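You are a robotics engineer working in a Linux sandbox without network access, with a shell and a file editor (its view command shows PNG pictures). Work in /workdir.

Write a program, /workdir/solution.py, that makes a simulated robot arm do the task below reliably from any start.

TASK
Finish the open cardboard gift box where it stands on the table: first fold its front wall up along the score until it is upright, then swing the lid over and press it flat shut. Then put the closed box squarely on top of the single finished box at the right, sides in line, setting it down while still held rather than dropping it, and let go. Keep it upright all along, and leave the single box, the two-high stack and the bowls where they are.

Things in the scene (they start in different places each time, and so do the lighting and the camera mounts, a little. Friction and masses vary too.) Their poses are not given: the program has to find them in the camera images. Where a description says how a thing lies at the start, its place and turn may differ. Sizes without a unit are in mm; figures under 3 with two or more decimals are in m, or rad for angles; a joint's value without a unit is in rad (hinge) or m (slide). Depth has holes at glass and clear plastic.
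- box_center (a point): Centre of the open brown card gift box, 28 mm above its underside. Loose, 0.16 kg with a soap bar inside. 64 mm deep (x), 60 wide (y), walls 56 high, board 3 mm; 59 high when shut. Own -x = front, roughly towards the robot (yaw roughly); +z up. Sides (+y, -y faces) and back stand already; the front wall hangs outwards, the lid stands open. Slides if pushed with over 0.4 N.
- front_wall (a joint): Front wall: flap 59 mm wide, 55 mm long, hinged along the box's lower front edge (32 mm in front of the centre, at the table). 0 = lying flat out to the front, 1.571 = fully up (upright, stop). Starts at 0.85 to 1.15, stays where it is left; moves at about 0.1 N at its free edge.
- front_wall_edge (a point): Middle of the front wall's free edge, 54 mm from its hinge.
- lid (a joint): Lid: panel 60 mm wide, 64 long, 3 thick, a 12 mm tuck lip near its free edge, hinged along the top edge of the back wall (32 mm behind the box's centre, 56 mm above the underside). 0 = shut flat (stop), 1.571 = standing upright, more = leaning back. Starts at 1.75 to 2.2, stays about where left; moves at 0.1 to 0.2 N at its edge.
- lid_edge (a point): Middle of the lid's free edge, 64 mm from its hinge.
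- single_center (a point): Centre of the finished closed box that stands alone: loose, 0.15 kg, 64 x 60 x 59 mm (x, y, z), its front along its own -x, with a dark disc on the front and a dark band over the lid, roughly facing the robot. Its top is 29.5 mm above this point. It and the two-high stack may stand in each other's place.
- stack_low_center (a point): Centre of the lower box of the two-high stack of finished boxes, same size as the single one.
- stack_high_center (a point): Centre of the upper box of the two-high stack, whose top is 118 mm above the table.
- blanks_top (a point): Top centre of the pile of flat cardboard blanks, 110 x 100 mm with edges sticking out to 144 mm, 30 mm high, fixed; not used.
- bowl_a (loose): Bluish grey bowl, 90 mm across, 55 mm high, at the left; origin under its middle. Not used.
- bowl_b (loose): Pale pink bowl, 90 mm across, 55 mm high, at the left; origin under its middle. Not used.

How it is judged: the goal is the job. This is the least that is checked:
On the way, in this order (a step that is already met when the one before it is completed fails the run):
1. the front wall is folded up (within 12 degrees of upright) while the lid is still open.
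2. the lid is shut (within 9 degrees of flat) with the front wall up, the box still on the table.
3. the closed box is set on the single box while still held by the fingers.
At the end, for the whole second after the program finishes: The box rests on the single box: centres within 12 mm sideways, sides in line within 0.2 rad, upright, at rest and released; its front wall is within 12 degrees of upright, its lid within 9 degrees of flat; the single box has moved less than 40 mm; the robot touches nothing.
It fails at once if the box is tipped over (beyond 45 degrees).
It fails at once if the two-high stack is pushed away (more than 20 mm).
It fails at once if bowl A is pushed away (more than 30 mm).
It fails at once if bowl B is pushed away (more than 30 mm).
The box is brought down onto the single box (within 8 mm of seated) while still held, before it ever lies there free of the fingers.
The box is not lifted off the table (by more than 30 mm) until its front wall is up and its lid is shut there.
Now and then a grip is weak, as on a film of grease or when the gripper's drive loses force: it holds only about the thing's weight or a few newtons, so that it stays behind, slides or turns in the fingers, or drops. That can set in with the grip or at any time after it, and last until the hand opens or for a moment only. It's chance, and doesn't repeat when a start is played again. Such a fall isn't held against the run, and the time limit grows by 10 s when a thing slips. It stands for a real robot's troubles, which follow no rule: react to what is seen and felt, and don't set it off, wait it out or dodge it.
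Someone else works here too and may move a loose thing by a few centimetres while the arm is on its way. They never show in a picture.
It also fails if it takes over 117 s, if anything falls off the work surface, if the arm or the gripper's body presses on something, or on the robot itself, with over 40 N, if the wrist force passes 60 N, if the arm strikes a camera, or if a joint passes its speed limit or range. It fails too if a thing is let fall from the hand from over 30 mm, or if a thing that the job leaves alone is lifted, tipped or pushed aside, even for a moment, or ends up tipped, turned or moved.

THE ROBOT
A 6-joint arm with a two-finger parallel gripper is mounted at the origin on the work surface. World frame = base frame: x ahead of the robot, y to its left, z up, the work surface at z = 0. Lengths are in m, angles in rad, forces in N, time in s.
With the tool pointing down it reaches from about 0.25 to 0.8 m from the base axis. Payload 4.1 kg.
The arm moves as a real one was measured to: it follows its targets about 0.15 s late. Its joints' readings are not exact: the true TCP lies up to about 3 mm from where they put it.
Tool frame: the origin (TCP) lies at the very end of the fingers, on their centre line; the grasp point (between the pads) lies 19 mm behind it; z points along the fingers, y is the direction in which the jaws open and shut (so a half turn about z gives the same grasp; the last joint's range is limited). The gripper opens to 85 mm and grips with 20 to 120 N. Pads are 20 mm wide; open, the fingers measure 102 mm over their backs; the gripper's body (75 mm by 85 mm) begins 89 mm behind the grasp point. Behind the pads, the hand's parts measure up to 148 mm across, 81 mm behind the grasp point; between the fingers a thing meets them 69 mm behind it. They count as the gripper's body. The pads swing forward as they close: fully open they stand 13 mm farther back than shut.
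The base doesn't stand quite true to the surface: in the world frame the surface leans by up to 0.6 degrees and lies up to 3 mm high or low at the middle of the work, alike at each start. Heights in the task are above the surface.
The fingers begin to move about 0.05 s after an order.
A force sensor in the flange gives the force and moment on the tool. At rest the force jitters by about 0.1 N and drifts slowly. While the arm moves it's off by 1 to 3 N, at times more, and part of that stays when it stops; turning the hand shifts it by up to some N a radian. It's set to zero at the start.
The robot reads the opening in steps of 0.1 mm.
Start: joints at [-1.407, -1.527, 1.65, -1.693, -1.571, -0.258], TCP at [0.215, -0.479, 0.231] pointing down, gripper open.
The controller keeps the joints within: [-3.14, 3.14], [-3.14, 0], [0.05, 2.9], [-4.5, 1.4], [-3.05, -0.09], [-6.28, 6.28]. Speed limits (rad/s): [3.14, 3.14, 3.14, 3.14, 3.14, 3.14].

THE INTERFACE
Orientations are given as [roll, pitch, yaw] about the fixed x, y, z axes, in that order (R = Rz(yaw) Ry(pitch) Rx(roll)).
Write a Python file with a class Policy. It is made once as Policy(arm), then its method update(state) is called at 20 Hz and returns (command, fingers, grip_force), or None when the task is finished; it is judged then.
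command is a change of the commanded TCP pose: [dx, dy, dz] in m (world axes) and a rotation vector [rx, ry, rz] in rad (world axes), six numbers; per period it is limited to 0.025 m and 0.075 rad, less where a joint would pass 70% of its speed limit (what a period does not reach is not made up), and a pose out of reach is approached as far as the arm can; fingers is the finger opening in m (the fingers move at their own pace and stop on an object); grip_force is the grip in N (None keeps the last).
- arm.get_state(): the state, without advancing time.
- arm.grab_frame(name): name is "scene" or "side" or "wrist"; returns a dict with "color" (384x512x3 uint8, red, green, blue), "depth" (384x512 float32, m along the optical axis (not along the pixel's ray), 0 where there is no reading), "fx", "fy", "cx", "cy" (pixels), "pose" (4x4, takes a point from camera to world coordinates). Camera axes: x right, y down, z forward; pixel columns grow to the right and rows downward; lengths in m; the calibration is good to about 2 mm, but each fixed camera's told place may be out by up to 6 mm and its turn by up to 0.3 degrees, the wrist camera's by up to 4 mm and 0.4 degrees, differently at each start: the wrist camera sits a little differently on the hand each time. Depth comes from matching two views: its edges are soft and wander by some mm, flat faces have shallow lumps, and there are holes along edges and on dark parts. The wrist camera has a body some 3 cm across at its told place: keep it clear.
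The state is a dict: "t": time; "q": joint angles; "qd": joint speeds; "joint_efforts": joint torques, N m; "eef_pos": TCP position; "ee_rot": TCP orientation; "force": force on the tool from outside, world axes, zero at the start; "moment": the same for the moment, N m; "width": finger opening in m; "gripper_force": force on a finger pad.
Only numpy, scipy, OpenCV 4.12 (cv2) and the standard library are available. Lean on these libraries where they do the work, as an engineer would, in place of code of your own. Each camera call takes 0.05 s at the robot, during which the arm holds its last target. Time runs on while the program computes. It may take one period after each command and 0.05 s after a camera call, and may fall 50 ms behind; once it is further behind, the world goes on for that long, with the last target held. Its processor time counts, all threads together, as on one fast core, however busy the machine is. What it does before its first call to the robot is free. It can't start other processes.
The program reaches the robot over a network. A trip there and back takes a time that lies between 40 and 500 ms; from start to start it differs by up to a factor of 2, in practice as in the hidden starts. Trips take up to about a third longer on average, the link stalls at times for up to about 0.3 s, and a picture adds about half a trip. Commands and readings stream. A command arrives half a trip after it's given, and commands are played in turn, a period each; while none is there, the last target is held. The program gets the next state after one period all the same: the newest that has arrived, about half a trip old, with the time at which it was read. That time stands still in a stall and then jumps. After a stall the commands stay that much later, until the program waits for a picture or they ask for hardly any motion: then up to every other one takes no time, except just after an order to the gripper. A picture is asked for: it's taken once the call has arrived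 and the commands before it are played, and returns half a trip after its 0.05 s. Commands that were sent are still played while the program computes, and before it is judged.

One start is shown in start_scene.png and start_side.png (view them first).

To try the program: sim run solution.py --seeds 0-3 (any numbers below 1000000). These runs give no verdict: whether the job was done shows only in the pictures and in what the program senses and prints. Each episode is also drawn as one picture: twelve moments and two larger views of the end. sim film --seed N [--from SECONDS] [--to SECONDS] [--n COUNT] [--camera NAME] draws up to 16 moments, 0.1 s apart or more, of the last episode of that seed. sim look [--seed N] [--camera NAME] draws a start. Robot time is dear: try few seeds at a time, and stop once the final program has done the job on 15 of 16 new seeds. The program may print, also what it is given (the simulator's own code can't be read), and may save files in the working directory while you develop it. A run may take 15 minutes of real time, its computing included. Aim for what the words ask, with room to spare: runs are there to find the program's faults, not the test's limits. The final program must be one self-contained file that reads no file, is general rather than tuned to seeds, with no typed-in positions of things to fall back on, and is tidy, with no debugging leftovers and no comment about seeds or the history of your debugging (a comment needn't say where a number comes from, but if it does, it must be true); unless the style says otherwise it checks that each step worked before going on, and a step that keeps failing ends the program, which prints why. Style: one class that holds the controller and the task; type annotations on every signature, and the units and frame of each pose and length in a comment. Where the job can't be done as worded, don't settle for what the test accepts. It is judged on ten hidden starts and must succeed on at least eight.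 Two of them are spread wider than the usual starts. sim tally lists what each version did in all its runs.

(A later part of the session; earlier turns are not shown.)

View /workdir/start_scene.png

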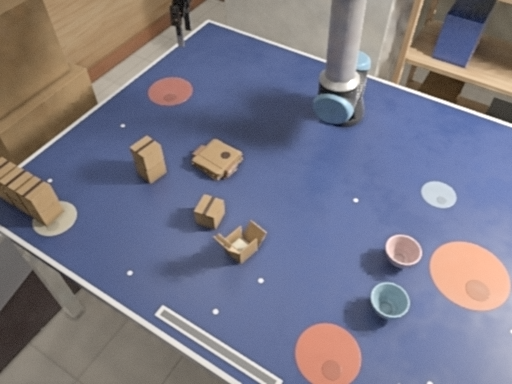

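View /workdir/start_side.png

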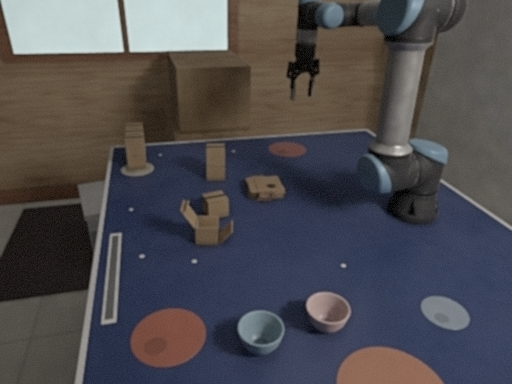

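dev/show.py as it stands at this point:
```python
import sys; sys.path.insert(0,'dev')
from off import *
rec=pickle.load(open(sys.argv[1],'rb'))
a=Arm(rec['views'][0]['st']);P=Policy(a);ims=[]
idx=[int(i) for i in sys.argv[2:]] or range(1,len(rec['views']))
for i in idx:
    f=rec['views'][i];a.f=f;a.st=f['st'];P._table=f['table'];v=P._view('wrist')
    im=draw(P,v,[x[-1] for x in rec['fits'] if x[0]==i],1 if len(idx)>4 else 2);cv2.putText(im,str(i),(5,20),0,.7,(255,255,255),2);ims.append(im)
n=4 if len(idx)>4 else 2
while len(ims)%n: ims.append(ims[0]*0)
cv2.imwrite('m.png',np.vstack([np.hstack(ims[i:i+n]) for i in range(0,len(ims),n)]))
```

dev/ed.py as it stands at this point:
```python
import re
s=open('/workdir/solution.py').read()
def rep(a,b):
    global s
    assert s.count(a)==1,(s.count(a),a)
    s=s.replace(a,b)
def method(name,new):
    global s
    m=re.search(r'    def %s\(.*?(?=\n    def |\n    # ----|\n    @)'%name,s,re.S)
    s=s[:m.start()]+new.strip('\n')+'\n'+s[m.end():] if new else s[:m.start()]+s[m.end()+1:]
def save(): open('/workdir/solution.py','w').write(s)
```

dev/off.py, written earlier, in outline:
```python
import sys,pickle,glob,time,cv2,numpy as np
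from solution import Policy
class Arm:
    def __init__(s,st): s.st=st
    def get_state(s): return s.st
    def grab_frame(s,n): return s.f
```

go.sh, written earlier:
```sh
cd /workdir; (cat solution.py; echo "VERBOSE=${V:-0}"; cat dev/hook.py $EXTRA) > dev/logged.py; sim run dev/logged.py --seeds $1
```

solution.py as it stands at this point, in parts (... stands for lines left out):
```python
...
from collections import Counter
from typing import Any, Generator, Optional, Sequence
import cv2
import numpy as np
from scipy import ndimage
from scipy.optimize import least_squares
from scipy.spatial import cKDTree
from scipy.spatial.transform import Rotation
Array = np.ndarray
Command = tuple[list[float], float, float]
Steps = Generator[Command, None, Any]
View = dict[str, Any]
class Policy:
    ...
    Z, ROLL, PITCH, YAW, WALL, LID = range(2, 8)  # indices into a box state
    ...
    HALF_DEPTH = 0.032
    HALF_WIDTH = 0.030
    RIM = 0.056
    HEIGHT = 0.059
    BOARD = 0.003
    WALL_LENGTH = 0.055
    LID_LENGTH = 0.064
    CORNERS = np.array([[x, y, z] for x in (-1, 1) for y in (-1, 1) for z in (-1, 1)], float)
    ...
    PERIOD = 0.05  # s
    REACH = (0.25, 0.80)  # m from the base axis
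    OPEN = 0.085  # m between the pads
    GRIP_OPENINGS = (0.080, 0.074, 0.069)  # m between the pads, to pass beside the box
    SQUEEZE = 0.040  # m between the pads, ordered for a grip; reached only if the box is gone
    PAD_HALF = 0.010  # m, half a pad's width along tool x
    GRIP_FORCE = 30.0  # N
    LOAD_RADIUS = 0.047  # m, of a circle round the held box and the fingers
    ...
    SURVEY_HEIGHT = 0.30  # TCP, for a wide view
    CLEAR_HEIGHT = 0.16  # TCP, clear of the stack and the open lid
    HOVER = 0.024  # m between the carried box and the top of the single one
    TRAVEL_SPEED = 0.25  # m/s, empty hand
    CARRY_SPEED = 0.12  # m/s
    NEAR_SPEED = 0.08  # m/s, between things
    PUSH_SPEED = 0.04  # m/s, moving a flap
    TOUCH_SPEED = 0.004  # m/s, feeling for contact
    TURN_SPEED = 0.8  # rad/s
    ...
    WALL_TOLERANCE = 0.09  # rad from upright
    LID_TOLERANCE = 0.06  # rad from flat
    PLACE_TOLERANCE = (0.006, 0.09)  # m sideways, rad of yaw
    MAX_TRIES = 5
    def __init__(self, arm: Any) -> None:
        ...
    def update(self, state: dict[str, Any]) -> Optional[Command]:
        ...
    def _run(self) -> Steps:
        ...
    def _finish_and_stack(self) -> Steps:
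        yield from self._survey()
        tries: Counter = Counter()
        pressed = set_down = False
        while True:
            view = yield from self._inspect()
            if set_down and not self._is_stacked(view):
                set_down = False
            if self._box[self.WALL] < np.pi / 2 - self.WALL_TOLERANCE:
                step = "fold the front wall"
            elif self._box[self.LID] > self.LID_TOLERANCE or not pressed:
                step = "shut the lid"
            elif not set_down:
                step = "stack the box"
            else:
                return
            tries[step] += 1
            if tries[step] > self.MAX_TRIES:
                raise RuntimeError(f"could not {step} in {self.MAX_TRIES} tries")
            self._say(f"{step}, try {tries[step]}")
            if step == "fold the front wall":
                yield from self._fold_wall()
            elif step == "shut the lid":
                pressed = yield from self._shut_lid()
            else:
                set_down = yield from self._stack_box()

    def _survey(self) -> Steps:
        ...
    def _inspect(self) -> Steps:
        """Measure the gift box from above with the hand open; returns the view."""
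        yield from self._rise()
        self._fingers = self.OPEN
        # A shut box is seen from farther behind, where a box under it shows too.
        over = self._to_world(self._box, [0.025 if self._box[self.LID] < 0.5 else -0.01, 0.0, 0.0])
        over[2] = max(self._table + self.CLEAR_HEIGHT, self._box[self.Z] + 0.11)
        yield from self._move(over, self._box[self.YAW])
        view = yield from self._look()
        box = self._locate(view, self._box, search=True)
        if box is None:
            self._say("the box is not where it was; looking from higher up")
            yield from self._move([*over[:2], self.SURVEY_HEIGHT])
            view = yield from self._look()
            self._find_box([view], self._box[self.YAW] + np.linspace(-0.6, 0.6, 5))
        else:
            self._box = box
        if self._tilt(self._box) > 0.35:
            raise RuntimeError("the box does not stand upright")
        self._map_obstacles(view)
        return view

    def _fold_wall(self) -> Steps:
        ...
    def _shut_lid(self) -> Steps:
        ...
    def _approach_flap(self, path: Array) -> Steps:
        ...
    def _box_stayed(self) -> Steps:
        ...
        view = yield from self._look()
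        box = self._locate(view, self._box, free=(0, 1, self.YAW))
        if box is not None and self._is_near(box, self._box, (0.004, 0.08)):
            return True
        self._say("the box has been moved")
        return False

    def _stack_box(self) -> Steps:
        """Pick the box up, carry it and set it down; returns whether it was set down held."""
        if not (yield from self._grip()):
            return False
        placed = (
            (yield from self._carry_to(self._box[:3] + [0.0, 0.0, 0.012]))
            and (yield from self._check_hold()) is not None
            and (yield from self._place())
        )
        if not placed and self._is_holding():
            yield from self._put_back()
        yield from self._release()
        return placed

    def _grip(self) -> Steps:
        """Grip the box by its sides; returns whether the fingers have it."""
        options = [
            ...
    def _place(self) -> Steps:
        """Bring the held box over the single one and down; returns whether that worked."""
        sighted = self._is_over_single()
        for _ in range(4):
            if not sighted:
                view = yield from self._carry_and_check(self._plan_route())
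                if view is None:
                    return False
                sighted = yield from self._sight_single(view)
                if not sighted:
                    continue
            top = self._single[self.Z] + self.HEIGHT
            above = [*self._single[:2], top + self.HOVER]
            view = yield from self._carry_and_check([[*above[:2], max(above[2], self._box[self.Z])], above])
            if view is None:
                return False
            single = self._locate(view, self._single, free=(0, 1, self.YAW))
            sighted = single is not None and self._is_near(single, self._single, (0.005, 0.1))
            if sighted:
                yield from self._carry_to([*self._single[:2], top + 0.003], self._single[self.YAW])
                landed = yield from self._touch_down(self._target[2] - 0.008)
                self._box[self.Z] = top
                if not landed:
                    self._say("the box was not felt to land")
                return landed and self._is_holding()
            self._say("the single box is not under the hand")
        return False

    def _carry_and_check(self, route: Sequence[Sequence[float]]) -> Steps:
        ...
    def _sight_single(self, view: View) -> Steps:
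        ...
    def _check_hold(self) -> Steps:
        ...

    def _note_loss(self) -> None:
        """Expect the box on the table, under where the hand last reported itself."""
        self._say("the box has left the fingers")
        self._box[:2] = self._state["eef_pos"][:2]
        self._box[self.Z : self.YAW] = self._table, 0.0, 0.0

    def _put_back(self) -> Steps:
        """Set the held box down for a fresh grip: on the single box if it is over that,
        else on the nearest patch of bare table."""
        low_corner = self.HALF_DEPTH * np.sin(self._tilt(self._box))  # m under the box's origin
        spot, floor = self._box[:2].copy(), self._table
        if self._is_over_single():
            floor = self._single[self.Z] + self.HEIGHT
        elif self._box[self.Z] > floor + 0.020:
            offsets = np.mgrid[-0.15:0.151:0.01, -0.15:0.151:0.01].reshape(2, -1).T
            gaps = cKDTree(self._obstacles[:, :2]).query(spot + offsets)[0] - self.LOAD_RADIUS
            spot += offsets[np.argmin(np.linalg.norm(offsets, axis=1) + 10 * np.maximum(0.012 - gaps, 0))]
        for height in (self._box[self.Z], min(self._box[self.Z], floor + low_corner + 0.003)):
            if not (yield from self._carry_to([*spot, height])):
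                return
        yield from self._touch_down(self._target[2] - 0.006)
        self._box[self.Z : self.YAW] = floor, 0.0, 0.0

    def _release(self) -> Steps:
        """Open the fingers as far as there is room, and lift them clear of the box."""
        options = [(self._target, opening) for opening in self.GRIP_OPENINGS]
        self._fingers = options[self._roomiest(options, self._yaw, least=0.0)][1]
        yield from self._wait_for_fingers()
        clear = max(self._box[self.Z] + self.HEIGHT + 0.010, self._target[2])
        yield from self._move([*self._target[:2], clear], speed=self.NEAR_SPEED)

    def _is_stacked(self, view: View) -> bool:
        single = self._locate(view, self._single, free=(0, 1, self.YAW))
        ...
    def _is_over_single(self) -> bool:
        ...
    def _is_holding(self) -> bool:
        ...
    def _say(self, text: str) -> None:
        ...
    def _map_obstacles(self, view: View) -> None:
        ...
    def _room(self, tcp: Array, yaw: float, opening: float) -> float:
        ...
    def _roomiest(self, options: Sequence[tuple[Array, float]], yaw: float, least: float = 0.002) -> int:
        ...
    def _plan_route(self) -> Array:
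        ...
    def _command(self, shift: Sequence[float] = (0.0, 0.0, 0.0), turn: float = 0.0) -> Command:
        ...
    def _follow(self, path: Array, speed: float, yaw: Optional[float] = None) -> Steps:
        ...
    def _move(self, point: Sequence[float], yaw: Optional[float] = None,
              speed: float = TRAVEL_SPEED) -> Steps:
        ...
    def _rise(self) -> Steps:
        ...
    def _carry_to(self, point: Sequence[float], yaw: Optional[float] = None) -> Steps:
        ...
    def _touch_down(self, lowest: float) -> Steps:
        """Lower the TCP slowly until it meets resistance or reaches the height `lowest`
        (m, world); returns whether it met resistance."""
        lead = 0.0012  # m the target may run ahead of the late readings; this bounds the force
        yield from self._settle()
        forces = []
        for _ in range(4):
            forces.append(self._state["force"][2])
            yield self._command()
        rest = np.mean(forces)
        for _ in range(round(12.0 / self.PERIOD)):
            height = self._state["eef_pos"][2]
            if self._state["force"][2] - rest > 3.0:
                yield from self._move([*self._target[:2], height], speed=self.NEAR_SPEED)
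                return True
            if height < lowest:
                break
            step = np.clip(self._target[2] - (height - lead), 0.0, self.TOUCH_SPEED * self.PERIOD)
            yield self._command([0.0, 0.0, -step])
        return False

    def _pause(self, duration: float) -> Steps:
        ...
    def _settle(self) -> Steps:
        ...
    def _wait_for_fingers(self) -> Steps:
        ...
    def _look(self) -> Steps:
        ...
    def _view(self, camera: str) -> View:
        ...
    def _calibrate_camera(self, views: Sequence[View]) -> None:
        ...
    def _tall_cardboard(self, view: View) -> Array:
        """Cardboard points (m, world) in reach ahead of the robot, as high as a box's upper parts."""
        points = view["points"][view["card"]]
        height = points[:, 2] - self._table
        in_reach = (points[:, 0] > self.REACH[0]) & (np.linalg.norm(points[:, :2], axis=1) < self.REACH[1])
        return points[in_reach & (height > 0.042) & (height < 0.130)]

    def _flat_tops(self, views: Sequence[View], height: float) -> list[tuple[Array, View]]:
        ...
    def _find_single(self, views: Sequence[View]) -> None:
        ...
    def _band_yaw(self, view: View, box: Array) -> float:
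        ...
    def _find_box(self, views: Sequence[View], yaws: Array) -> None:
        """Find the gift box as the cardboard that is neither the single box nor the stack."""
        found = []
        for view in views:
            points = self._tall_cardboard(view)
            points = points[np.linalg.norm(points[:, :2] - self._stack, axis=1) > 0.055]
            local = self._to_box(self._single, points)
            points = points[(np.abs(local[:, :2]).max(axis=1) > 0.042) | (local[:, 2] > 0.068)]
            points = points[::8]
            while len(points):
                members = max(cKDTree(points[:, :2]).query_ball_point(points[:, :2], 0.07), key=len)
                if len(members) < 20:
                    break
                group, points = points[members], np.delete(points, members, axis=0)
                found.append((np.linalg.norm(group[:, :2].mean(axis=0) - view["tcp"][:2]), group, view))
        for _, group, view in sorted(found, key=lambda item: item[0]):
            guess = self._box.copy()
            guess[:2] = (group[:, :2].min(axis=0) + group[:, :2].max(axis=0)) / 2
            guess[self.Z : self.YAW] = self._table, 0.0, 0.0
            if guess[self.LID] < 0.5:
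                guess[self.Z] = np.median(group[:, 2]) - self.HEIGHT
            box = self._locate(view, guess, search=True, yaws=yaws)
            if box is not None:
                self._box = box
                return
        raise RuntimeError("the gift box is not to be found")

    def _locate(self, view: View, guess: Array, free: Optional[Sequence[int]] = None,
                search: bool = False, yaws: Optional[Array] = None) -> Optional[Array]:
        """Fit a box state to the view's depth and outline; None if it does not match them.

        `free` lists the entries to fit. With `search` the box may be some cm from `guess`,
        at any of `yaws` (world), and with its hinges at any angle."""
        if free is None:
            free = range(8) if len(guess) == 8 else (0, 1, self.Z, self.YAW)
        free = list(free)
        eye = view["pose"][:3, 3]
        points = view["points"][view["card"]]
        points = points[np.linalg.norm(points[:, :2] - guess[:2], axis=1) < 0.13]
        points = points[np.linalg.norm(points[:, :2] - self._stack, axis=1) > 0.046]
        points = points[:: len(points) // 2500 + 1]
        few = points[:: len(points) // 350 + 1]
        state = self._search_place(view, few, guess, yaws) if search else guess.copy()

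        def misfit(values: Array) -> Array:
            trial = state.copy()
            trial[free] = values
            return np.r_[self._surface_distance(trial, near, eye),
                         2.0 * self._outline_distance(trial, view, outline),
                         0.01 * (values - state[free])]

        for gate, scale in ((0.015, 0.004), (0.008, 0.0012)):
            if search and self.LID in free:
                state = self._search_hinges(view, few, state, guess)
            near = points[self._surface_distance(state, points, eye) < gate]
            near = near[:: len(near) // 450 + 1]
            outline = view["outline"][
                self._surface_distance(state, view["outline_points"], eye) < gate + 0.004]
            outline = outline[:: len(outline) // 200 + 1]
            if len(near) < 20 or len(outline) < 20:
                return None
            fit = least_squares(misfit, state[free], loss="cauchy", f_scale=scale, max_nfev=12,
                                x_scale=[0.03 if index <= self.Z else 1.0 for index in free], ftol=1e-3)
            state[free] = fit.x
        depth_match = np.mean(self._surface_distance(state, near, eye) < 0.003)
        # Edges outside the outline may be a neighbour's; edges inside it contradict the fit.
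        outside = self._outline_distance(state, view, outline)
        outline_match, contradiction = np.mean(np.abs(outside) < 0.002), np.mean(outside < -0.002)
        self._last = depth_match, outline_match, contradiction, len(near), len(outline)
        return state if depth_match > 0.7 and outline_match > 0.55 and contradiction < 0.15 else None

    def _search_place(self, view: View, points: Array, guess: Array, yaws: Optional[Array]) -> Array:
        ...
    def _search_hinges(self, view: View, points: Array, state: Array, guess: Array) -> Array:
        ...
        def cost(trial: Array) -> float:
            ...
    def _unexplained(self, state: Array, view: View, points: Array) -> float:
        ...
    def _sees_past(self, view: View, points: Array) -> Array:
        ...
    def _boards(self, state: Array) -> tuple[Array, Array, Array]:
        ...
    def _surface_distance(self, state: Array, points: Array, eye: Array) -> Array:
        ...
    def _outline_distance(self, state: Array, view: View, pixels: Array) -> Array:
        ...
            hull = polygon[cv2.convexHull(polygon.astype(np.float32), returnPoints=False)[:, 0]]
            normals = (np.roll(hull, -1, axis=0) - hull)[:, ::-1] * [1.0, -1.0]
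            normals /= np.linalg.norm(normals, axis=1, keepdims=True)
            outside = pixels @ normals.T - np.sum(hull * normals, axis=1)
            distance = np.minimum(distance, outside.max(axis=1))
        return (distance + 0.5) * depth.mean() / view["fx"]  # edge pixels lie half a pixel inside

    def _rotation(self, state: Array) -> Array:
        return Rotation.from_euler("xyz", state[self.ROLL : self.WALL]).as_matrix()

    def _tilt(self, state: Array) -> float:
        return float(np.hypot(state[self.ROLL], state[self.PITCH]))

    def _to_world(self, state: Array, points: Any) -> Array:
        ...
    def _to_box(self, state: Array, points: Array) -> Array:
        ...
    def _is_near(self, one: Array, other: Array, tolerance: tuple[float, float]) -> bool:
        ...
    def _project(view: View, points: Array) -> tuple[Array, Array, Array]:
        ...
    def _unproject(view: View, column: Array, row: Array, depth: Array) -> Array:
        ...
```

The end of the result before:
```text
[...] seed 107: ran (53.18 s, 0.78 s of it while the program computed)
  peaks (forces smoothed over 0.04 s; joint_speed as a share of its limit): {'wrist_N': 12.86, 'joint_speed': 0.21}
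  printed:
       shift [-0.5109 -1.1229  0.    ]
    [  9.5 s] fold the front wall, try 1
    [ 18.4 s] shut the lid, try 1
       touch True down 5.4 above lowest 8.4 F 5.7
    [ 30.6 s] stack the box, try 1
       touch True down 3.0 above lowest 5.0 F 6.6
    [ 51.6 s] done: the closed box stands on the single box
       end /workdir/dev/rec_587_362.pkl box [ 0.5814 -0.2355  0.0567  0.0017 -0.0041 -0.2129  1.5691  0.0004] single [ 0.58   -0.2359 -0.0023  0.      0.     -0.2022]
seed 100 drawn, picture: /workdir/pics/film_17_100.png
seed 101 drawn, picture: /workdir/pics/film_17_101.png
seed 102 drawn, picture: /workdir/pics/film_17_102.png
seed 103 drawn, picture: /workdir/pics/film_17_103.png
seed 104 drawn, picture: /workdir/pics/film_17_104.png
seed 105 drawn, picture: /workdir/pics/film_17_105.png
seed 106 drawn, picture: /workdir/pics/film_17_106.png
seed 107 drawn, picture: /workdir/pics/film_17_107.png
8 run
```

```bash
cd /workdir; cat > dev/ends.py <<'E'
import cv2,sys,numpy as np
ims=[]
for f in sys.argv[1:]:
    im=cv2.imread(f)[675:];im=np.hstack([im[130:400,170:430],im[90:360,700:1000]]);cv2.putText(im,f.split('_')[-1][:-4],(5,20),0,.7,(255,255,255),2);ims.append(im)
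while len(ims)%4: ims.append(ims[0]*0)
cv2.imwrite('m.png',np.vstack([np.hstack(ims[i:i+4]) for i in range(0,len(ims),4)]))
E
python3 dev/ends.py pics/film_17_*.png
cat > dev/inj.py <<'E'

_B2=Policy
class Policy(_B2):
    n=0; inj=0; done=False; calls=0
    def _carry_to(s,p,yaw=None):
        s.calls+=1; s.n=0
        return (yield from super()._carry_to(p,yaw))
    def _release(s):
        s.inj=0
        return (yield from super()._release())
    def _plan_route(s):
        if MODE=='single' and not s.done: s.done=True; s._single[:2]+=[-.025,.02]; s._single[5]+=.2
        r=super()._plan_route(); print('   route',r.ravel()); return r
    def update(s,st):
        r=super().update(st); s.n+=1
        if r is None: return r
        if MODE!='single' and not s.done and s.calls==CALL and s.n==TICK:
            s.done=True; s.inj=LEN; print('   INJECT',st['t'],s._target)
        if s.inj>0: s.inj-=1; r=(r[0],WID,r[2])
        return r
E
run(){ echo "MODE='$2';CALL=$3;TICK=$4;LEN=$5;WID=$6" > dev/par.py; EXTRA="dev/inj.py dev/par.py" V=${V:-0} bash dev/go.sh $1; }
run 110 behind 1 1 999 0.062; run 111 slip 3 10 2 0.0603; run 112 drop 4 8 8 0.064; run 113 single 0 0 0 0
```

View /workdir/m.png

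```text
seed 110: ran (69.0 s, 0.96 s of it while the program computed)
  peaks (forces smoothed over 0.04 s; joint_speed as a share of its limit): {'wrist_N': 15.9, 'joint_speed': 0.19}
  printed:
       shift [ 1.3583 -0.2897  0.    ]
    [  8.6 s] fold the front wall, try 1
    [ 17.7 s] shut the lid, try 1
       touch True down 9.4 above lowest 4.5 F 5.9
    [ 32.2 s] stack the box, try 1
       INJECT 37.3 [0.57   0.0957 0.0132]
    [ 38.8 s] the box slipped 12 mm and leans 0.00 rad
       touch False down 7.1 above lowest -1.1 F 0.9
    [ 46.2 s] stack the box, try 2
       route [ 0.4657 -0.1051  0.0844  0.5048 -0.2178  0.0844]
       touch True down 3.3 above lowest 4.7 F 10.8
    [ 67.4 s] done: the closed box stands on the single box
       end /workdir/dev/rec_599_141.pkl box [ 0.5218 -0.3058  0.0599  0.0011 -0.0156  0.3628  1.5665  0.0106] single [ 0.5204 -0.306   0.0011  0.      0.      0.3583]
seed 110 drawn, picture: /workdir/pics/film_18_110.png
1 run
seed 111: ran (58.82 s, 1.12 s of it while the program computed)
  peaks (forces smoothed over 0.04 s; joint_speed as a share of its limit): {'wrist_N': 18.54, 'joint_speed': 0.25}
  printed:
       shift [ 0.4485 -1.0688  0.    ]
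    [  7.9 s] fold the front wall, try 1
    [ 16.5 s] shut the lid, try 1
       touch True down 7.7 above lowest 6.2 F 5.8
    [ 28.8 s] stack the box, try 1
       route [ 0.5196 -0.1076  0.0834  0.5493 -0.1157  0.0834]
       INJECT 36.3417 [ 0.5093 -0.0954  0.094 ]
       t38.3 v10 None [  0.62   0.9    0.03 366.   144.  ]
       t38.3 v10 None [  0.51   0.83   0.   354.   143.  ]
       t38.3 v10 None [  0.6    0.89   0.04 383.   143.  ]
    [ 38.3 s] the box slipped 37 mm and leans 0.16 rad
       touch False down 0.0 above lowest 6.0 F 2.5
    [ 57.2 s] giving up: the box does not stand upright
       end /workdir/dev/rec_554_315.pkl box [ 0.6274 -0.1439 -0.0066  0.0124 -0.7624 -0.3451  1.582   0.8049] single [ 0.6333 -0.1479  0.0004  0.      0.     -0.3655]
seed 111 drawn, picture: /workdir/pics/film_19_111.png
1 run
seed 112: ran (72.33 s, 1.03 s of it while the program computed)
  peaks (forces smoothed over 0.04 s; joint_speed as a share of its limit): {'wrist_N': 17.35, 'joint_speed': 0.33}
  printed:
       shift [-1.4144 -2.4296  0.    ]
    [  9.7 s] fold the front wall, try 1
    [ 19.5 s] shut the lid, try 1
       touch True down 8.0 above lowest 5.8 F 6.9
    [ 34.4 s] stack the box, try 1
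       route [ 0.4594  0.1018  0.0829  0.4984 -0.0717  0.0829]
       INJECT 44.3417 [0.4642 0.0809 0.0933]
    [ 45.3 s] the box has left the fingers
    [ 48.9 s] stack the box, try 2
       route [ 0.4692  0.0604  0.0829  0.4984 -0.0717  0.0829]
       touch True down 3.4 above lowest 4.6 F 9.0
    [ 70.7 s] done: the closed box stands on the single box
       end /workdir/dev/rec_602_358.pkl box [ 0.5623 -0.1369  0.0593 -0.0036 -0.006   0.2291  1.5718  0.0038] single [ 0.5612 -0.1375  0.0004  0.      0.      0.2286]
seed 112 drawn, picture: /workdir/pics/film_20_112.png
1 run
seed 113: ran (60.32 s, 0.96 s of it while the program computed)
  peaks (forces smoothed over 0.04 s; joint_speed as a share of its limit): {'wrist_N': 15.78, 'joint_speed': 0.21}
  printed:
       shift [-3.7542 -0.4875  0.    ]
    [  8.9 s] fold the front wall, try 1
    [ 18.9 s] shut the lid, try 1
       touch True down 6.2 above lowest 7.8 F 6.6
    [ 33.1 s] stack the box, try 1
       route [ 0.4499 -0.1357  0.0805  0.4144 -0.3055  0.0805]
    [ 45.6 s] the single box has been moved
       route [ 0.4169 -0.3485  0.0813  0.4146 -0.4219  0.0813]
       touch True down 2.7 above lowest 5.3 F 5.8
    [ 58.7 s] done: the closed box stands on the single box
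       end /workdir/dev/rec_572_228.pkl box [ 0.4984 -0.3915  0.0568 -0.0051 -0.0027 -0.0152  1.5456  0.0013] single [ 0.4983 -0.3923 -0.0026  0.      0.      0.0021]
seed 113 drawn, picture: /workdir/pics/film_21_113.png
1 run
```

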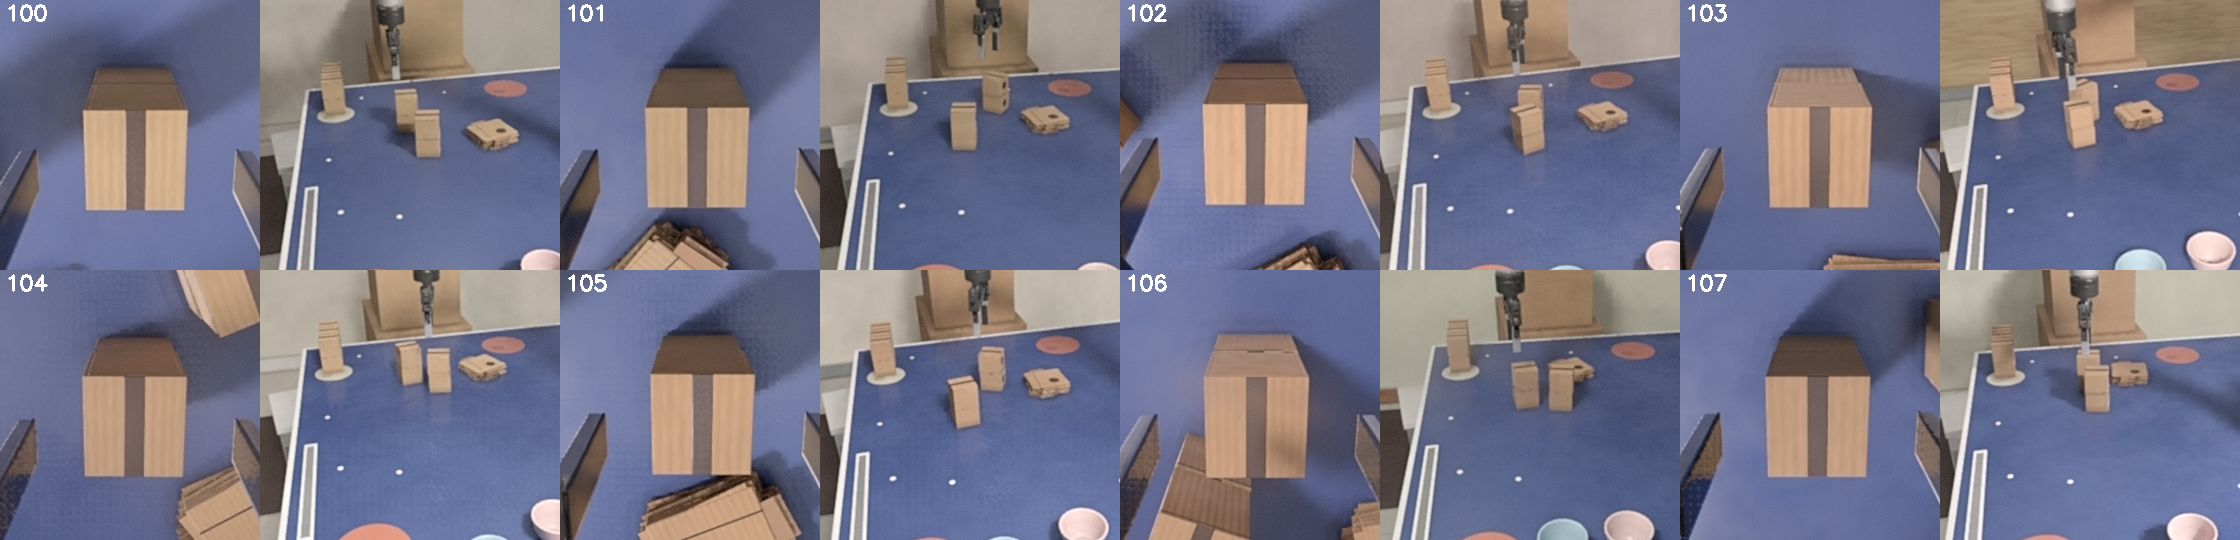

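```bash
cd /workdir; sim film --seed 111 --from 36 --to 44 --n 16 --camera side; python3 dev/show.py dev/rec_554_315.pkl 9 10 11; python3 - <<'E'
import pickle,numpy as np
np.set_printoptions(precision=3,suppress=True,linewidth=200)
r=pickle.load(open('/workdir/dev/rec_554_315.pkl','rb'))
for f in r['fits'][-7:]: print(f[0],f[1],f[-1])
for s in [s for s in r['states'] if 36<s['t']<46][::5]: print('%.2f'%s['t'],s['force'],s['eef_pos'],s['target'],'%.1f %.1f'%(s['width']*1000,s['gripper_force']))
E
cp $(ls -t pics/*.png | head -1) m2.png
```

View /workdir/m.png

View /workdir/m2.png

```text
picture: /workdir/pics/part_0_111.png
8 [ 0.486 -0.068 -0.     0.007 -0.012 -0.29   1.571  0.006] [ 0.486 -0.068 -0.     0.007 -0.012 -0.289  1.571  0.006]
9 [ 0.486 -0.068  0.012  0.007 -0.012 -0.29   1.571  0.006] [ 0.486 -0.067  0.011  0.    -0.009 -0.286  1.571  0.006]
10 [ 0.549 -0.116  0.083  0.    -0.009 -0.366  1.571  0.006] None
10 [ 0.549 -0.116  0.071  0.    -0.009 -0.366  1.571  0.006] None
10 [ 0.549 -0.116  0.059  0.    -0.009 -0.366  1.571  0.006] None
10 [ 0.549 -0.116  0.047  0.    -0.009 -0.366  1.571  0.006] [ 0.54  -0.112  0.046 -0.006  0.159 -0.366  1.571  0.006]
11 [ 0.54  -0.112  0.     0.     0.    -0.366  1.571  0.006] [ 0.627 -0.144 -0.007  0.012 -0.762 -0.345  1.582  0.805]
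36.04 [-0.56   1.695 -1.609] [ 0.486 -0.068  0.079] [ 0.489 -0.072  0.094] 59.0 32.6
36.33 [-1.032  1.371 -1.53 ] [ 0.486 -0.068  0.093] [ 0.503 -0.088  0.094] 59.0 32.6
36.58 [-0.896  1.921 -1.137] [ 0.493 -0.076  0.094] [ 0.517 -0.104  0.094] 59.0 32.6
36.83 [-0.46   1.263 -2.643] [ 0.507 -0.093  0.094] [ 0.522 -0.109  0.094] 59.7 1.7
37.08 [-0.497  0.495 -1.068] [ 0.518 -0.106  0.094] [ 0.536 -0.113  0.094] 56.7 32.7
37.33 [-1.892  1.333 -2.007] [ 0.525 -0.109  0.094] [ 0.549 -0.116  0.094] 56.7 32.7
37.58 [-0.62   0.977 -1.125] [ 0.54  -0.114  0.094] [ 0.55  -0.116  0.094] 56.7 32.7
37.83 [-1.286  1.791 -1.311] [ 0.549 -0.116  0.094] [ 0.55  -0.116  0.094] 56.7 32.7
38.76 [-1.652  1.452 -1.185] [ 0.549 -0.116  0.094] [ 0.55  -0.116  0.089] 56.7 32.7
39.02 [-1.735  1.458 -0.877] [ 0.549 -0.116  0.094] [ 0.55  -0.116  0.071] 56.7 32.7
39.28 [-0.94   1.263 -1.49 ] [ 0.55  -0.116  0.083] [ 0.55  -0.116  0.057] 56.7 32.7
39.53 [ 2.939 -1.537 11.847] [ 0.551 -0.117  0.066] [ 0.55  -0.116  0.056] 56.9 34.2
39.78 [ 4.285 -2.025 17.487] [ 0.551 -0.117  0.058] [ 0.55  -0.116  0.056] 56.9 36.3
40.01 [ 3.703 -1.764 15.376] [ 0.551 -0.117  0.058] [ 0.55  -0.116  0.056] 56.9 36.6
40.28 [ 3.624 -1.643 15.881] [ 0.551 -0.117  0.058] [ 0.55  -0.116  0.056] 56.9 36.6
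40.52 [ 3.418 -2.109 15.818] [ 0.551 -0.117  0.058] [ 0.55  -0.116  0.056] 56.9 36.6
40.77 [ 3.167 -1.939 15.569] [ 0.551 -0.117  0.058] [ 0.55  -0.116  0.056] 56.9 36.6
41.02 [ 3.517 -2.049 15.778] [ 0.551 -0.117  0.058] [ 0.55  -0.116  0.056] 56.9 36.6
41.27 [ 3.591 -1.901 15.582] [ 0.551 -0.117  0.058] [ 0.55  -0.116  0.056] 56.9 36.6
41.50 [ 3.524 -1.721 15.622] [ 0.551 -0.117  0.058] [ 0.55  -0.116  0.056] 56.9 36.6
41.77 [ 3.539 -1.441 15.742] [ 0.551 -0.117  0.058] [ 0.55  -0.116  0.056] 56.9 36.6
42.02 [ 3.431 -2.088 15.707] [ 0.551 -0.117  0.058] [ 0.55  -0.116  0.056] 56.9 36.6
42.28 [ 3.869 -1.893 15.8  ] [ 0.551 -0.117  0.058] [ 0.55  -0.116  0.056] 56.9 36.6
42.53 [ 3.572 -1.961 15.657] [ 0.551 -0.117  0.058] [ 0.55  -0.116  0.056] 56.9 36.6
42.76 [ 3.643 -1.976 15.941] [ 0.551 -0.117  0.058] [ 0.55  -0.116  0.056] 56.9 36.6
43.02 [ 3.434 -1.818 15.889] [ 0.551 -0.117  0.058] [ 0.55  -0.116  0.056] 56.9 36.6
43.28 [ 3.694 -2.263 15.592] [ 0.551 -0.117  0.058] [ 0.55  -0.116  0.056] 56.9 36.6
43.52 [ 3.486 -1.911 15.81 ] [ 0.551 -0.117  0.058] [ 0.55  -0.116  0.056] 56.9 36.6
43.78 [ 3.681 -2.117 16.144] [ 0.551 -0.117  0.058] [ 0.55  -0.116  0.056] 56.9 36.6
44.00 [ 3.563 -1.859 15.707] [ 0.551 -0.117  0.058] [ 0.55  -0.116  0.056] 56.9 36.6
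44.24 [ 3.723 -1.956 15.691] [ 0.551 -0.117  0.058] [ 0.55  -0.116  0.056] 56.9 36.6
44.51 [ 3.635 -2.102 16.011] [ 0.551 -0.117  0.058] [ 0.55  -0.116  0.056] 56.9 36.6
44.72 [ 3.374 -1.836 15.813] [ 0.551 -0.117  0.058] [ 0.55  -0.116  0.056] 56.9 36.6
45.02 [ 3.467 -2.031 15.991] [ 0.551 -0.117  0.058] [ 0.55  -0.116  0.056] 56.9 36.6
45.28 [ 3.392 -2.012 15.907] [ 0.551 -0.117  0.058] [ 0.55  -0.116  0.056] 56.9 36.6
45.52 [ 3.524 -2.155 15.648] [ 0.551 -0.117  0.058] [ 0.55  -0.116  0.056] 56.9 36.6
45.78 [ 3.574 -2.168 15.539] [ 0.551 -0.117  0.058] [ 0.55  -0.116  0.056] 56.9 36.6
```

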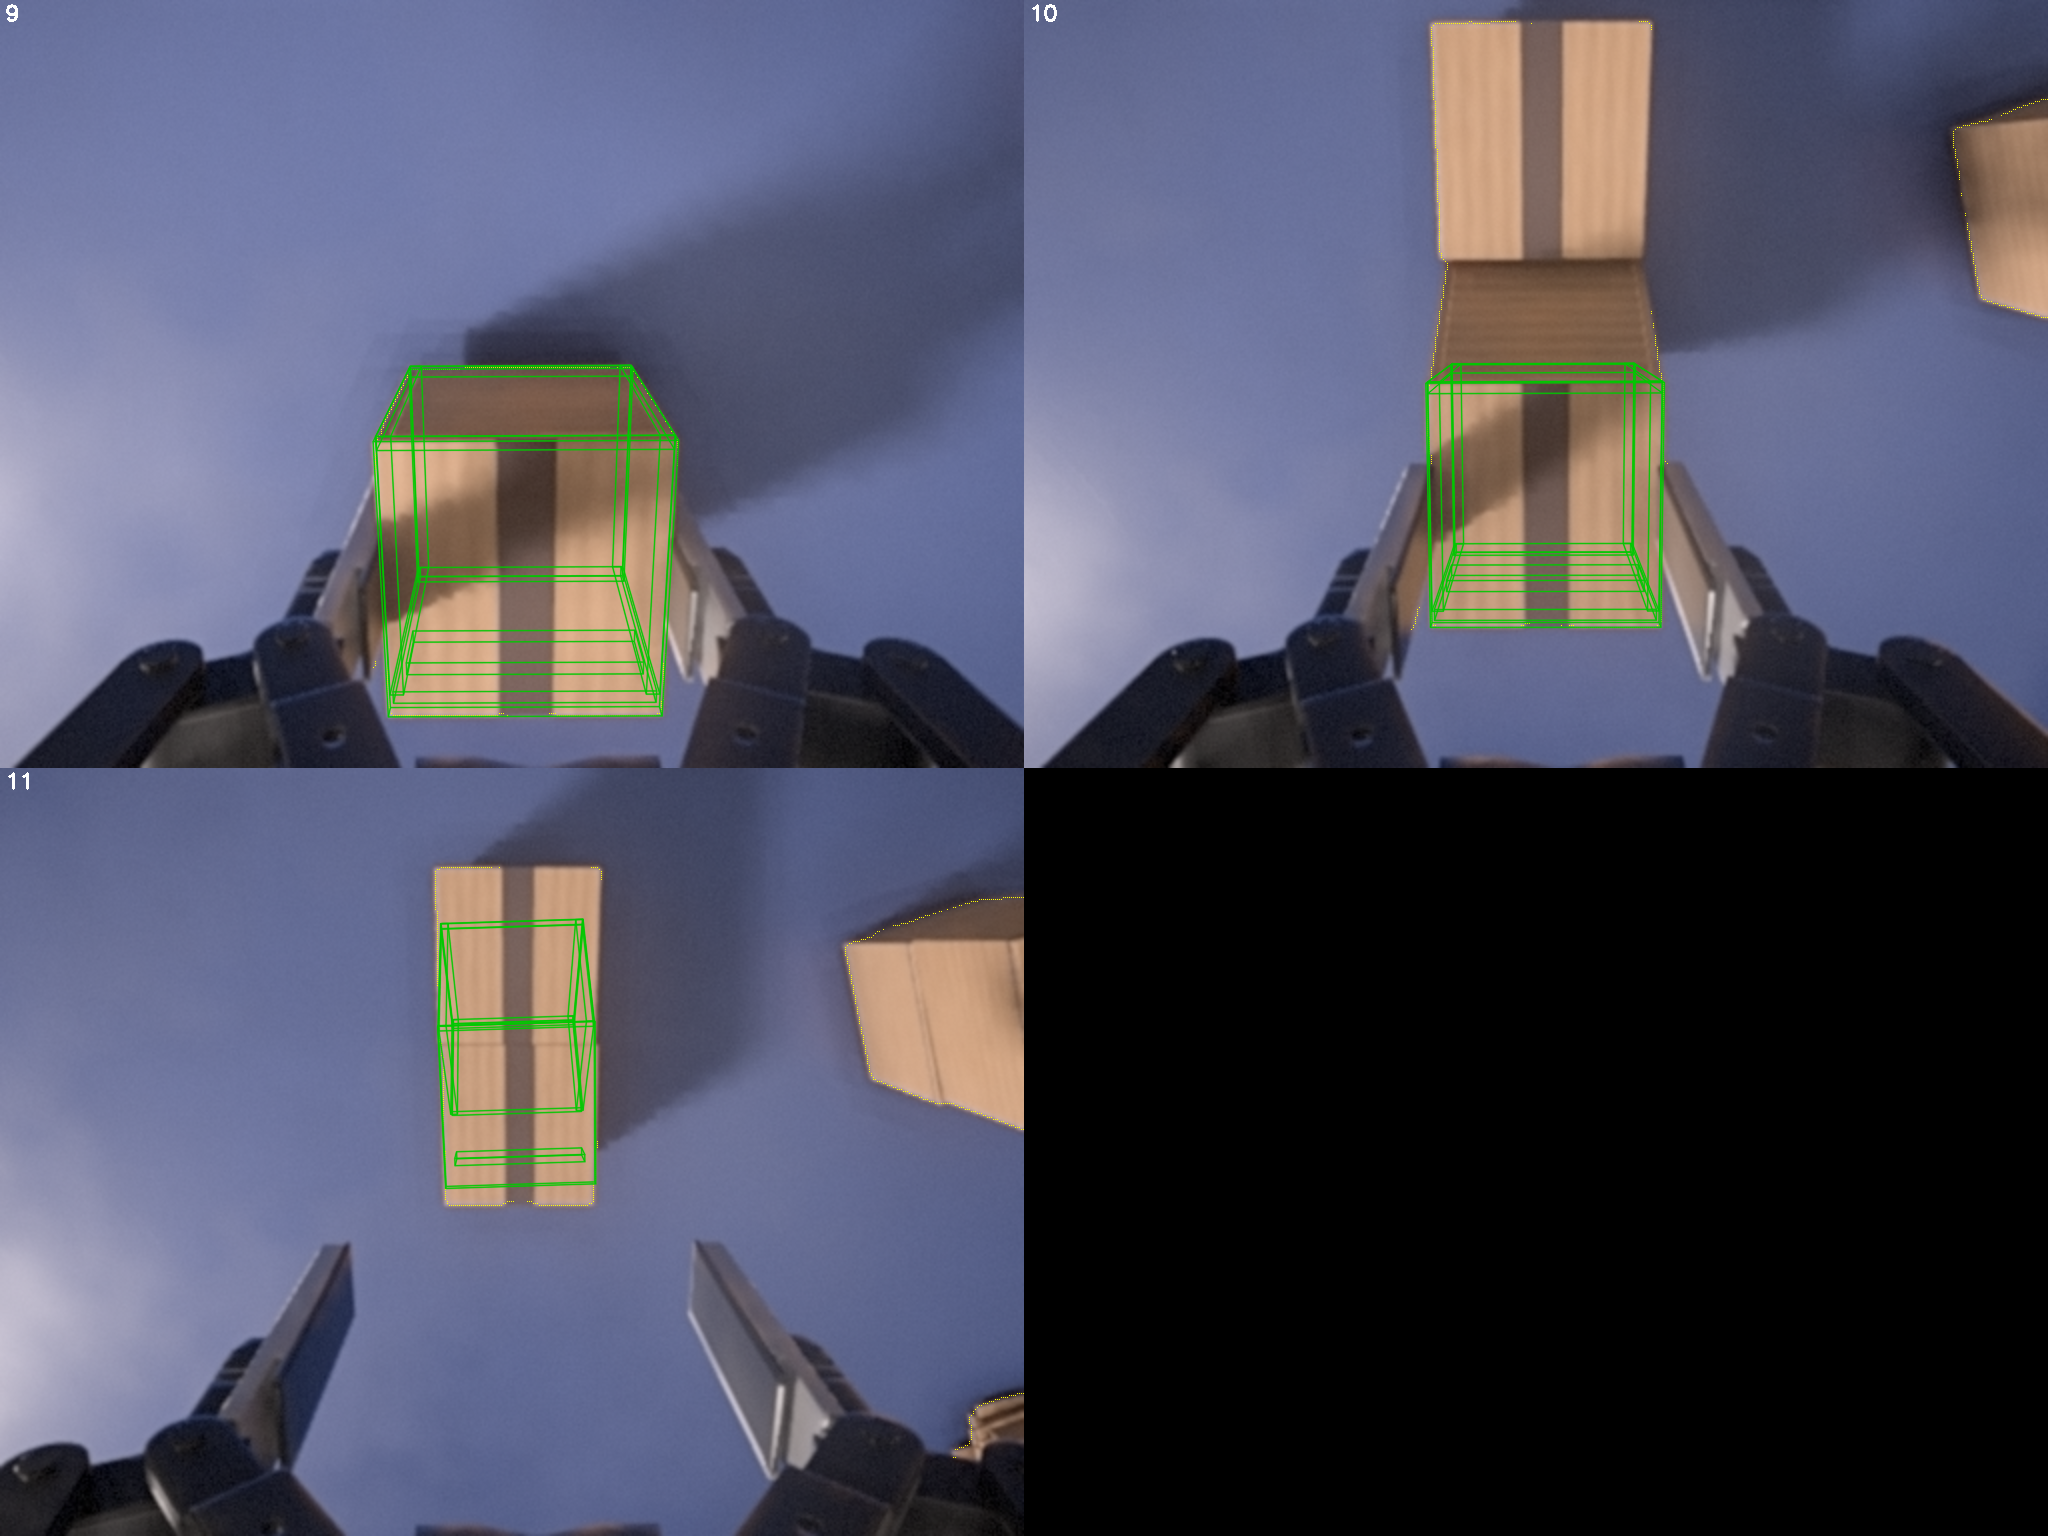

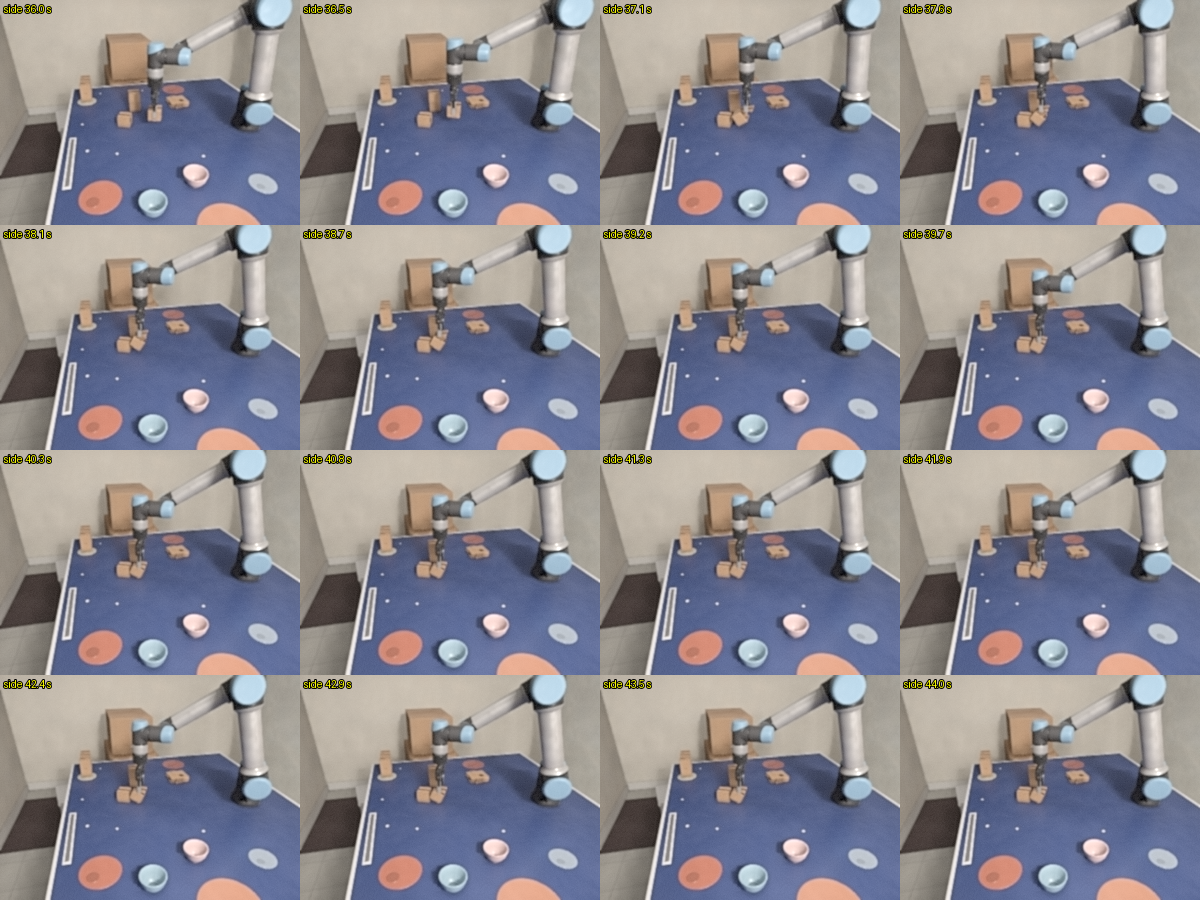

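```bash
cd /workdir; python3 - <<'E'
import sys; sys.path.insert(0,'dev')
from ed import *
method('_stack_box','''
    def _stack_box(self) -> Steps:
        """Pick the box up, carry it and set it down; returns whether it was set down held."""
        if not (yield from self._grip()):
            return False
        view = yield from self._carry_and_check([self._box[:3] + [0.0, 0.0, 0.012]])
        placed = view is not None and (yield from self._place())
        if not placed and self._is_holding():
            yield from self._put_back()
        yield from self._release()
        return placed
''')
method('_carry_and_check','''
    def _carry_and_check(self, route: Sequence[Sequence[float]], yaw: Optional[float] = None) -> Steps:
        """Lift the held box to the route's height and take its origin through the route's points
        (m, world), turning it to `yaw` (world). Returns the view there, or None after a slip."""
        firm = yield from self._carry_to([*self._box[:2], route[0][2]], wary=True)
        for point in route:
            firm = firm and (yield from self._carry_to(point, yaw, wary=True))
        if not self._is_holding():
            return None
        view = yield from self._check_hold()
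        return view if firm else None
''')
rep("self._carry_and_check(self._plan_route())","self._carry_and_check(self._plan_route(), self._single[self.YAW])")
rep('''            view = yield from self._carry_and_check([[*above[:2], max(above[2], self._box[self.Z])], above])
''','''            across = [*above[:2], max(above[2], self._box[self.Z])]
            view = yield from self._carry_and_check([across, above], self._single[self.YAW])
''')
method('_carry_to','''
    def _carry_to(self, point: Sequence[float], yaw: Optional[float] = None, wary: bool = False) -> Steps:
        """Move the held box's origin to a point (m, world) and turn it to `yaw` (world). Stops
        if the fingers lose it or, if `wary`, if the grip weakens; returns whether it arrived."""
        turn = 0.0 if yaw is None else yaw - self._box[self.YAW]
        grip = self._box[:3] - self._target  # m, world, from the TCP to the box's origin
        first_yaw, first_box_yaw, first_width = self._yaw, self._box[self.YAW], self._state["width"]
        goal = np.asarray(point) - Rotation.from_euler("z", turn).apply(grip)
        for command in self._move(goal, first_yaw + turn, self.CARRY_SPEED):
            yield command
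            turned = self._yaw - first_yaw
            self._box[:3] = self._target + Rotation.from_euler("z", turned).apply(grip)
            self._box[self.YAW] = first_box_yaw + turned
            if not self._is_holding():
                self._note_loss()
                return False
            if wary and (self._state["gripper_force"] < self.GRIP_FORCE / 2
                         or abs(self._state["width"] - first_width) > 0.0015):
                self._say("the grip is giving way")
                return False
        return True
''')
method('_put_back','''
    def _put_back(self) -> Steps:
        """Set the held box down for a fresh grip: on the single box if it is over that,
        else on the nearest patch of bare table."""
        spot, height, floor = self._box[:2].copy(), self._box[self.Z], self._table
        if self._is_over_single():
            spot, floor = self._single[:2], self._single[self.Z] + self.HEIGHT
        elif height > floor + 0.020:
            offsets = np.mgrid[-0.15:0.151:0.01, -0.15:0.151:0.01].reshape(2, -1).T
            things = cKDTree(self._obstacles[:, :2])
            lack = np.maximum(self.LOAD_RADIUS + 0.030 - things.query(spot + offsets)[0], 0.0)
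            if things.query(spot)[0] < self.HALF_WIDTH:  # over something: rise clear of it first
                height = max(height, floor + self.HEIGHT + 0.010)
            spot += offsets[np.argmin(np.linalg.norm(offsets, axis=1) + 4 * lack)]
        low_corner = self.HALF_DEPTH * np.sin(self._tilt(self._box))  # m under the box's origin
        low = min(height, floor + low_corner + 0.003)
        for point in ([*self._box[:2], height], [*spot, height], [*spot, low]):
            if not (yield from self._carry_to(point)):
                return
        yield from self._touch_down(self._target[2] - 0.004)
        self._box[self.Z : self.YAW] = floor, 0.0, 0.0
''')
rep('''        rest = np.mean(forces)
        for _ in range(round(12.0 / self.PERIOD)):
            height = self._state["eef_pos"][2]
            if self._state["force"][2] - rest > 3.0:
                yield from self._move([*self._target[:2], height], speed=self.NEAR_SPEED)
                return True
            if height < lowest:
                break
            step = np.clip(self._target[2] - (height - lead), 0.0, self.TOUCH_SPEED * self.PERIOD)
            yield self._command([0.0, 0.0, -step])
        return False
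''','''        rest = np.mean(forces)
        blocked = 0.0  # s for which the arm has not followed
        while (height := self._state["eef_pos"][2]) > lowest:
            if self._state["force"][2] - rest > 3.0 or blocked > 1.5:
                yield from self._move([*self._target[:2], height], speed=self.NEAR_SPEED)
                return True
            step = np.clip(self._target[2] - (height - lead), 0.0, self.TOUCH_SPEED * self.PERIOD)
            blocked = blocked + self.PERIOD if step < 0.00003 else 0.0
            yield self._command([0.0, 0.0, -step])
        return False
''')
rep('''        points = view["points"][view["card"]]
        points = points[np.linalg.norm(points[:, :2] - guess[:2], axis=1) < 0.13]
        points = points[np.linalg.norm(points[:, :2] - self._stack, axis=1) > 0.046]
''','''        points = view["points"][view["card"]]
        points = points[np.linalg.norm(points[:, :2] - guess[:2], axis=1) < 0.13]
        points = points[np.linalg.norm(points[:, :2] - self._stack, axis=1) > 0.046]
        if len(guess) == 8:
            points = points[~self._on_single(points, 0.004)]
''')
rep('''            local = self._to_box(self._single, points)
            points = points[(np.abs(local[:, :2]).max(axis=1) > 0.042) | (local[:, 2] > 0.068)]
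            points = points[::8]
''','''            points = points[~self._on_single(points, 0.010)][::8]
''')
rep('''    def _rotation(self''','''    def _on_single(self, points: Array, margin: float) -> Array:
        """For each point (m, world), whether it lies within `margin` (m) of the single box."""
        reach = np.array([self.HALF_DEPTH, self.HALF_WIDTH, self.HEIGHT]) + margin
        return np.all(np.abs(self._to_box(self._single, points)) < reach, axis=1)

    def _rotation(self''')
rep('''        if box is None:
            self._say("the box is not where it was''','''        if box is None or self._tilt(box) > 0.35:
            self._say("the box is not where it was''')
save()
E
sed -i 's/def _carry_to(s,p,yaw=None):/def _carry_to(s,p,yaw=None,wary=False):/; s/_carry_to(p,yaw))/_carry_to(p,yaw,wary))/' dev/inj.py
python3 - <<'E'
import sys; sys.path.insert(0,'/workdir/dev')
from off import *
rec=pickle.load(open('/workdir/dev/rec_554_315.pkl','rb'))
a=Arm(rec['views'][0]['st']);P=Policy(a);P._stack=np.array([.554,-.315]);P._single=np.array([ 0.6333,-0.1479,0.0004,0,0,-0.3655])
f=rec['views'][11];a.f=f;a.st=f['st'];P._table=f['table'];v=P._view('wrist')
print(P._locate(v,rec['fits'][-1][1],search=True),P._last)
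E
run(){ echo "MODE='$2';CALL=$3;TICK=$4;LEN=$5;WID=$6" > dev/par.py; EXTRA="dev/inj.py dev/par.py" V=${V:-0} bash dev/go.sh $1; }
run 111 slip 4 10 2 0.0603; run 114 hover 8 1 2 0.0603; run 115 slip 5 10 1 0.0600
```

```text
[ 0.6119 -0.1399 -0.0077  0.0036 -0.6397 -0.3624  1.5771  0.6817] (np.float64(1.0), np.float64(0.96875), np.float64(0.0), 411, 192)
seed 111: ran (73.18 s, 1.53 s of it while the program computed)
  peaks (forces smoothed over 0.04 s; joint_speed as a share of its limit): {'wrist_N': 23.91, 'joint_speed': 0.25}
  printed:
       shift [ 0.4485 -1.0688  0.    ]
    [  7.9 s] fold the front wall, try 1
    [ 16.4 s] shut the lid, try 1
       touch True down 7.5 above lowest 6.3 F 5.5
    [ 28.5 s] stack the box, try 1
       route [ 0.5195 -0.1077  0.0834  0.5493 -0.1157  0.0834]
       INJECT 36.2167 [ 0.5092 -0.0955  0.0939]
    [ 36.6 s] the grip is giving way
       t37.5 v10 None [  0.57   0.91   0.   347.   146.  ]
       t37.5 v10 None [  0.5    0.93   0.   421.   149.  ]
    [ 37.5 s] the box slipped 37 mm and leans 0.16 rad
       touch True down -1.8 above lowest 5.8 F 0.3
    [ 46.0 s] shut the lid, try 2
       touch True down -0.8 above lowest 11.6 F 7.1
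    [ 53.8 s] stack the box, try 2
       route [ 0.557  -0.0943  0.0834  0.5654 -0.0889  0.0834]
       touch True down 3.1 above lowest 4.9 F 8.3
    [ 71.6 s] done: the closed box stands on the single box
       end /workdir/dev/rec_554_315.pkl box [ 0.6341 -0.1483  0.0591  0.0025 -0.0139 -0.3663  1.5719  0.0059] single [ 0.6318 -0.149   0.0006  0.      0.     -0.3271]
seed 111 drawn, picture: /workdir/pics/film_22_111.png
1 run
seed 114: ran (94.09 s, 1.44 s of it while the program computed)
  peaks (forces smoothed over 0.04 s; joint_speed as a share of its limit): {'wrist_N': 23.51, 'joint_speed': 0.18}
  printed:
       shift [ 0.5937 -0.1091  0.    ]
    [  8.2 s] fold the front wall, try 1
    [ 17.2 s] shut the lid, try 1
       touch True down 5.3 above lowest 8.6 F 6.5
    [ 29.9 s] stack the box, try 1
       room 0 18.6
    [ 35.4 s] the grip is giving way
       touch False down 5.1 above lowest -1.1 F 0.6
       room 0 18.6
    [ 42.6 s] stack the box, try 2
       room 0 18.8
       route [ 0.4975 -0.0641  0.0802  0.409  -0.2181  0.0802]
       INJECT 50.325 [ 0.5579 -0.0647  0.091 ]
    [ 50.8 s] the grip is giving way
       t52.0 v13 None [  0.63   0.85   0.09 408.   148.  ]
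       t52.0 v13 None [  0.65   0.81   0.11 420.   152.  ]
    [ 52.0 s] the box slipped 37 mm and leans 0.13 rad
       touch True down -2.2 above lowest 6.2 F 0.4
    [ 60.8 s] shut the lid, try 2
       touch True down 5.1 above lowest 8.9 F 6.4
    [ 71.5 s] stack the box, try 3
       route [ 0.4998 -0.0625  0.0802  0.409  -0.2181  0.0802]
       touch True down 3.0 above lowest 5.0 F 6.2
    [ 92.5 s] done: the closed box stands on the single box
       end /workdir/dev/rec_585_194.pkl box [ 0.437  -0.3023  0.0559  0.0016 -0.0059  0.1244  1.5564  0.0026] single [ 0.4361 -0.303  -0.0032  0.      0.      0.1385]
seed 114 drawn, picture: /workdir/pics/film_23_114.png
1 run
seed 115: ran (65.42 s, 1.15 s of it while the program computed)
  peaks (forces smoothed over 0.04 s; joint_speed as a share of its limit): {'wrist_N': 12.39, 'joint_speed': 0.19}
  printed:
       shift [-2.3727  0.0679  0.    ]
    [  8.7 s] fold the front wall, try 1
    [ 17.4 s] shut the lid, try 1
       touch True down 2.9 above lowest 10.9 F 4.9
    [ 27.9 s] stack the box, try 1
       route [ 0.6119 -0.0326  0.0785  0.631  -0.118   0.0785]
       INJECT 37.1583 [ 0.6207 -0.0701  0.0888]
    [ 37.6 s] the grip is giving way
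       touch True down 2.8 above lowest 1.2 F 6.7
    [ 46.1 s] stack the box, try 2
       route [ 0.6433 -0.1073  0.0785  0.631  -0.118   0.0785]
       touch True down 4.2 above lowest 3.8 F 5.8
    [ 63.8 s] done: the closed box stands on the single box
       end /workdir/dev/rec_566_330.pkl box [ 0.6572 -0.2051  0.0545  0.0035 -0.0095 -0.2449  1.5718  0.0021] single [ 0.6569 -0.2054 -0.0041  0.      0.     -0.229 ]
seed 115 drawn, picture: /workdir/pics/film_24_115.png
1 run
```

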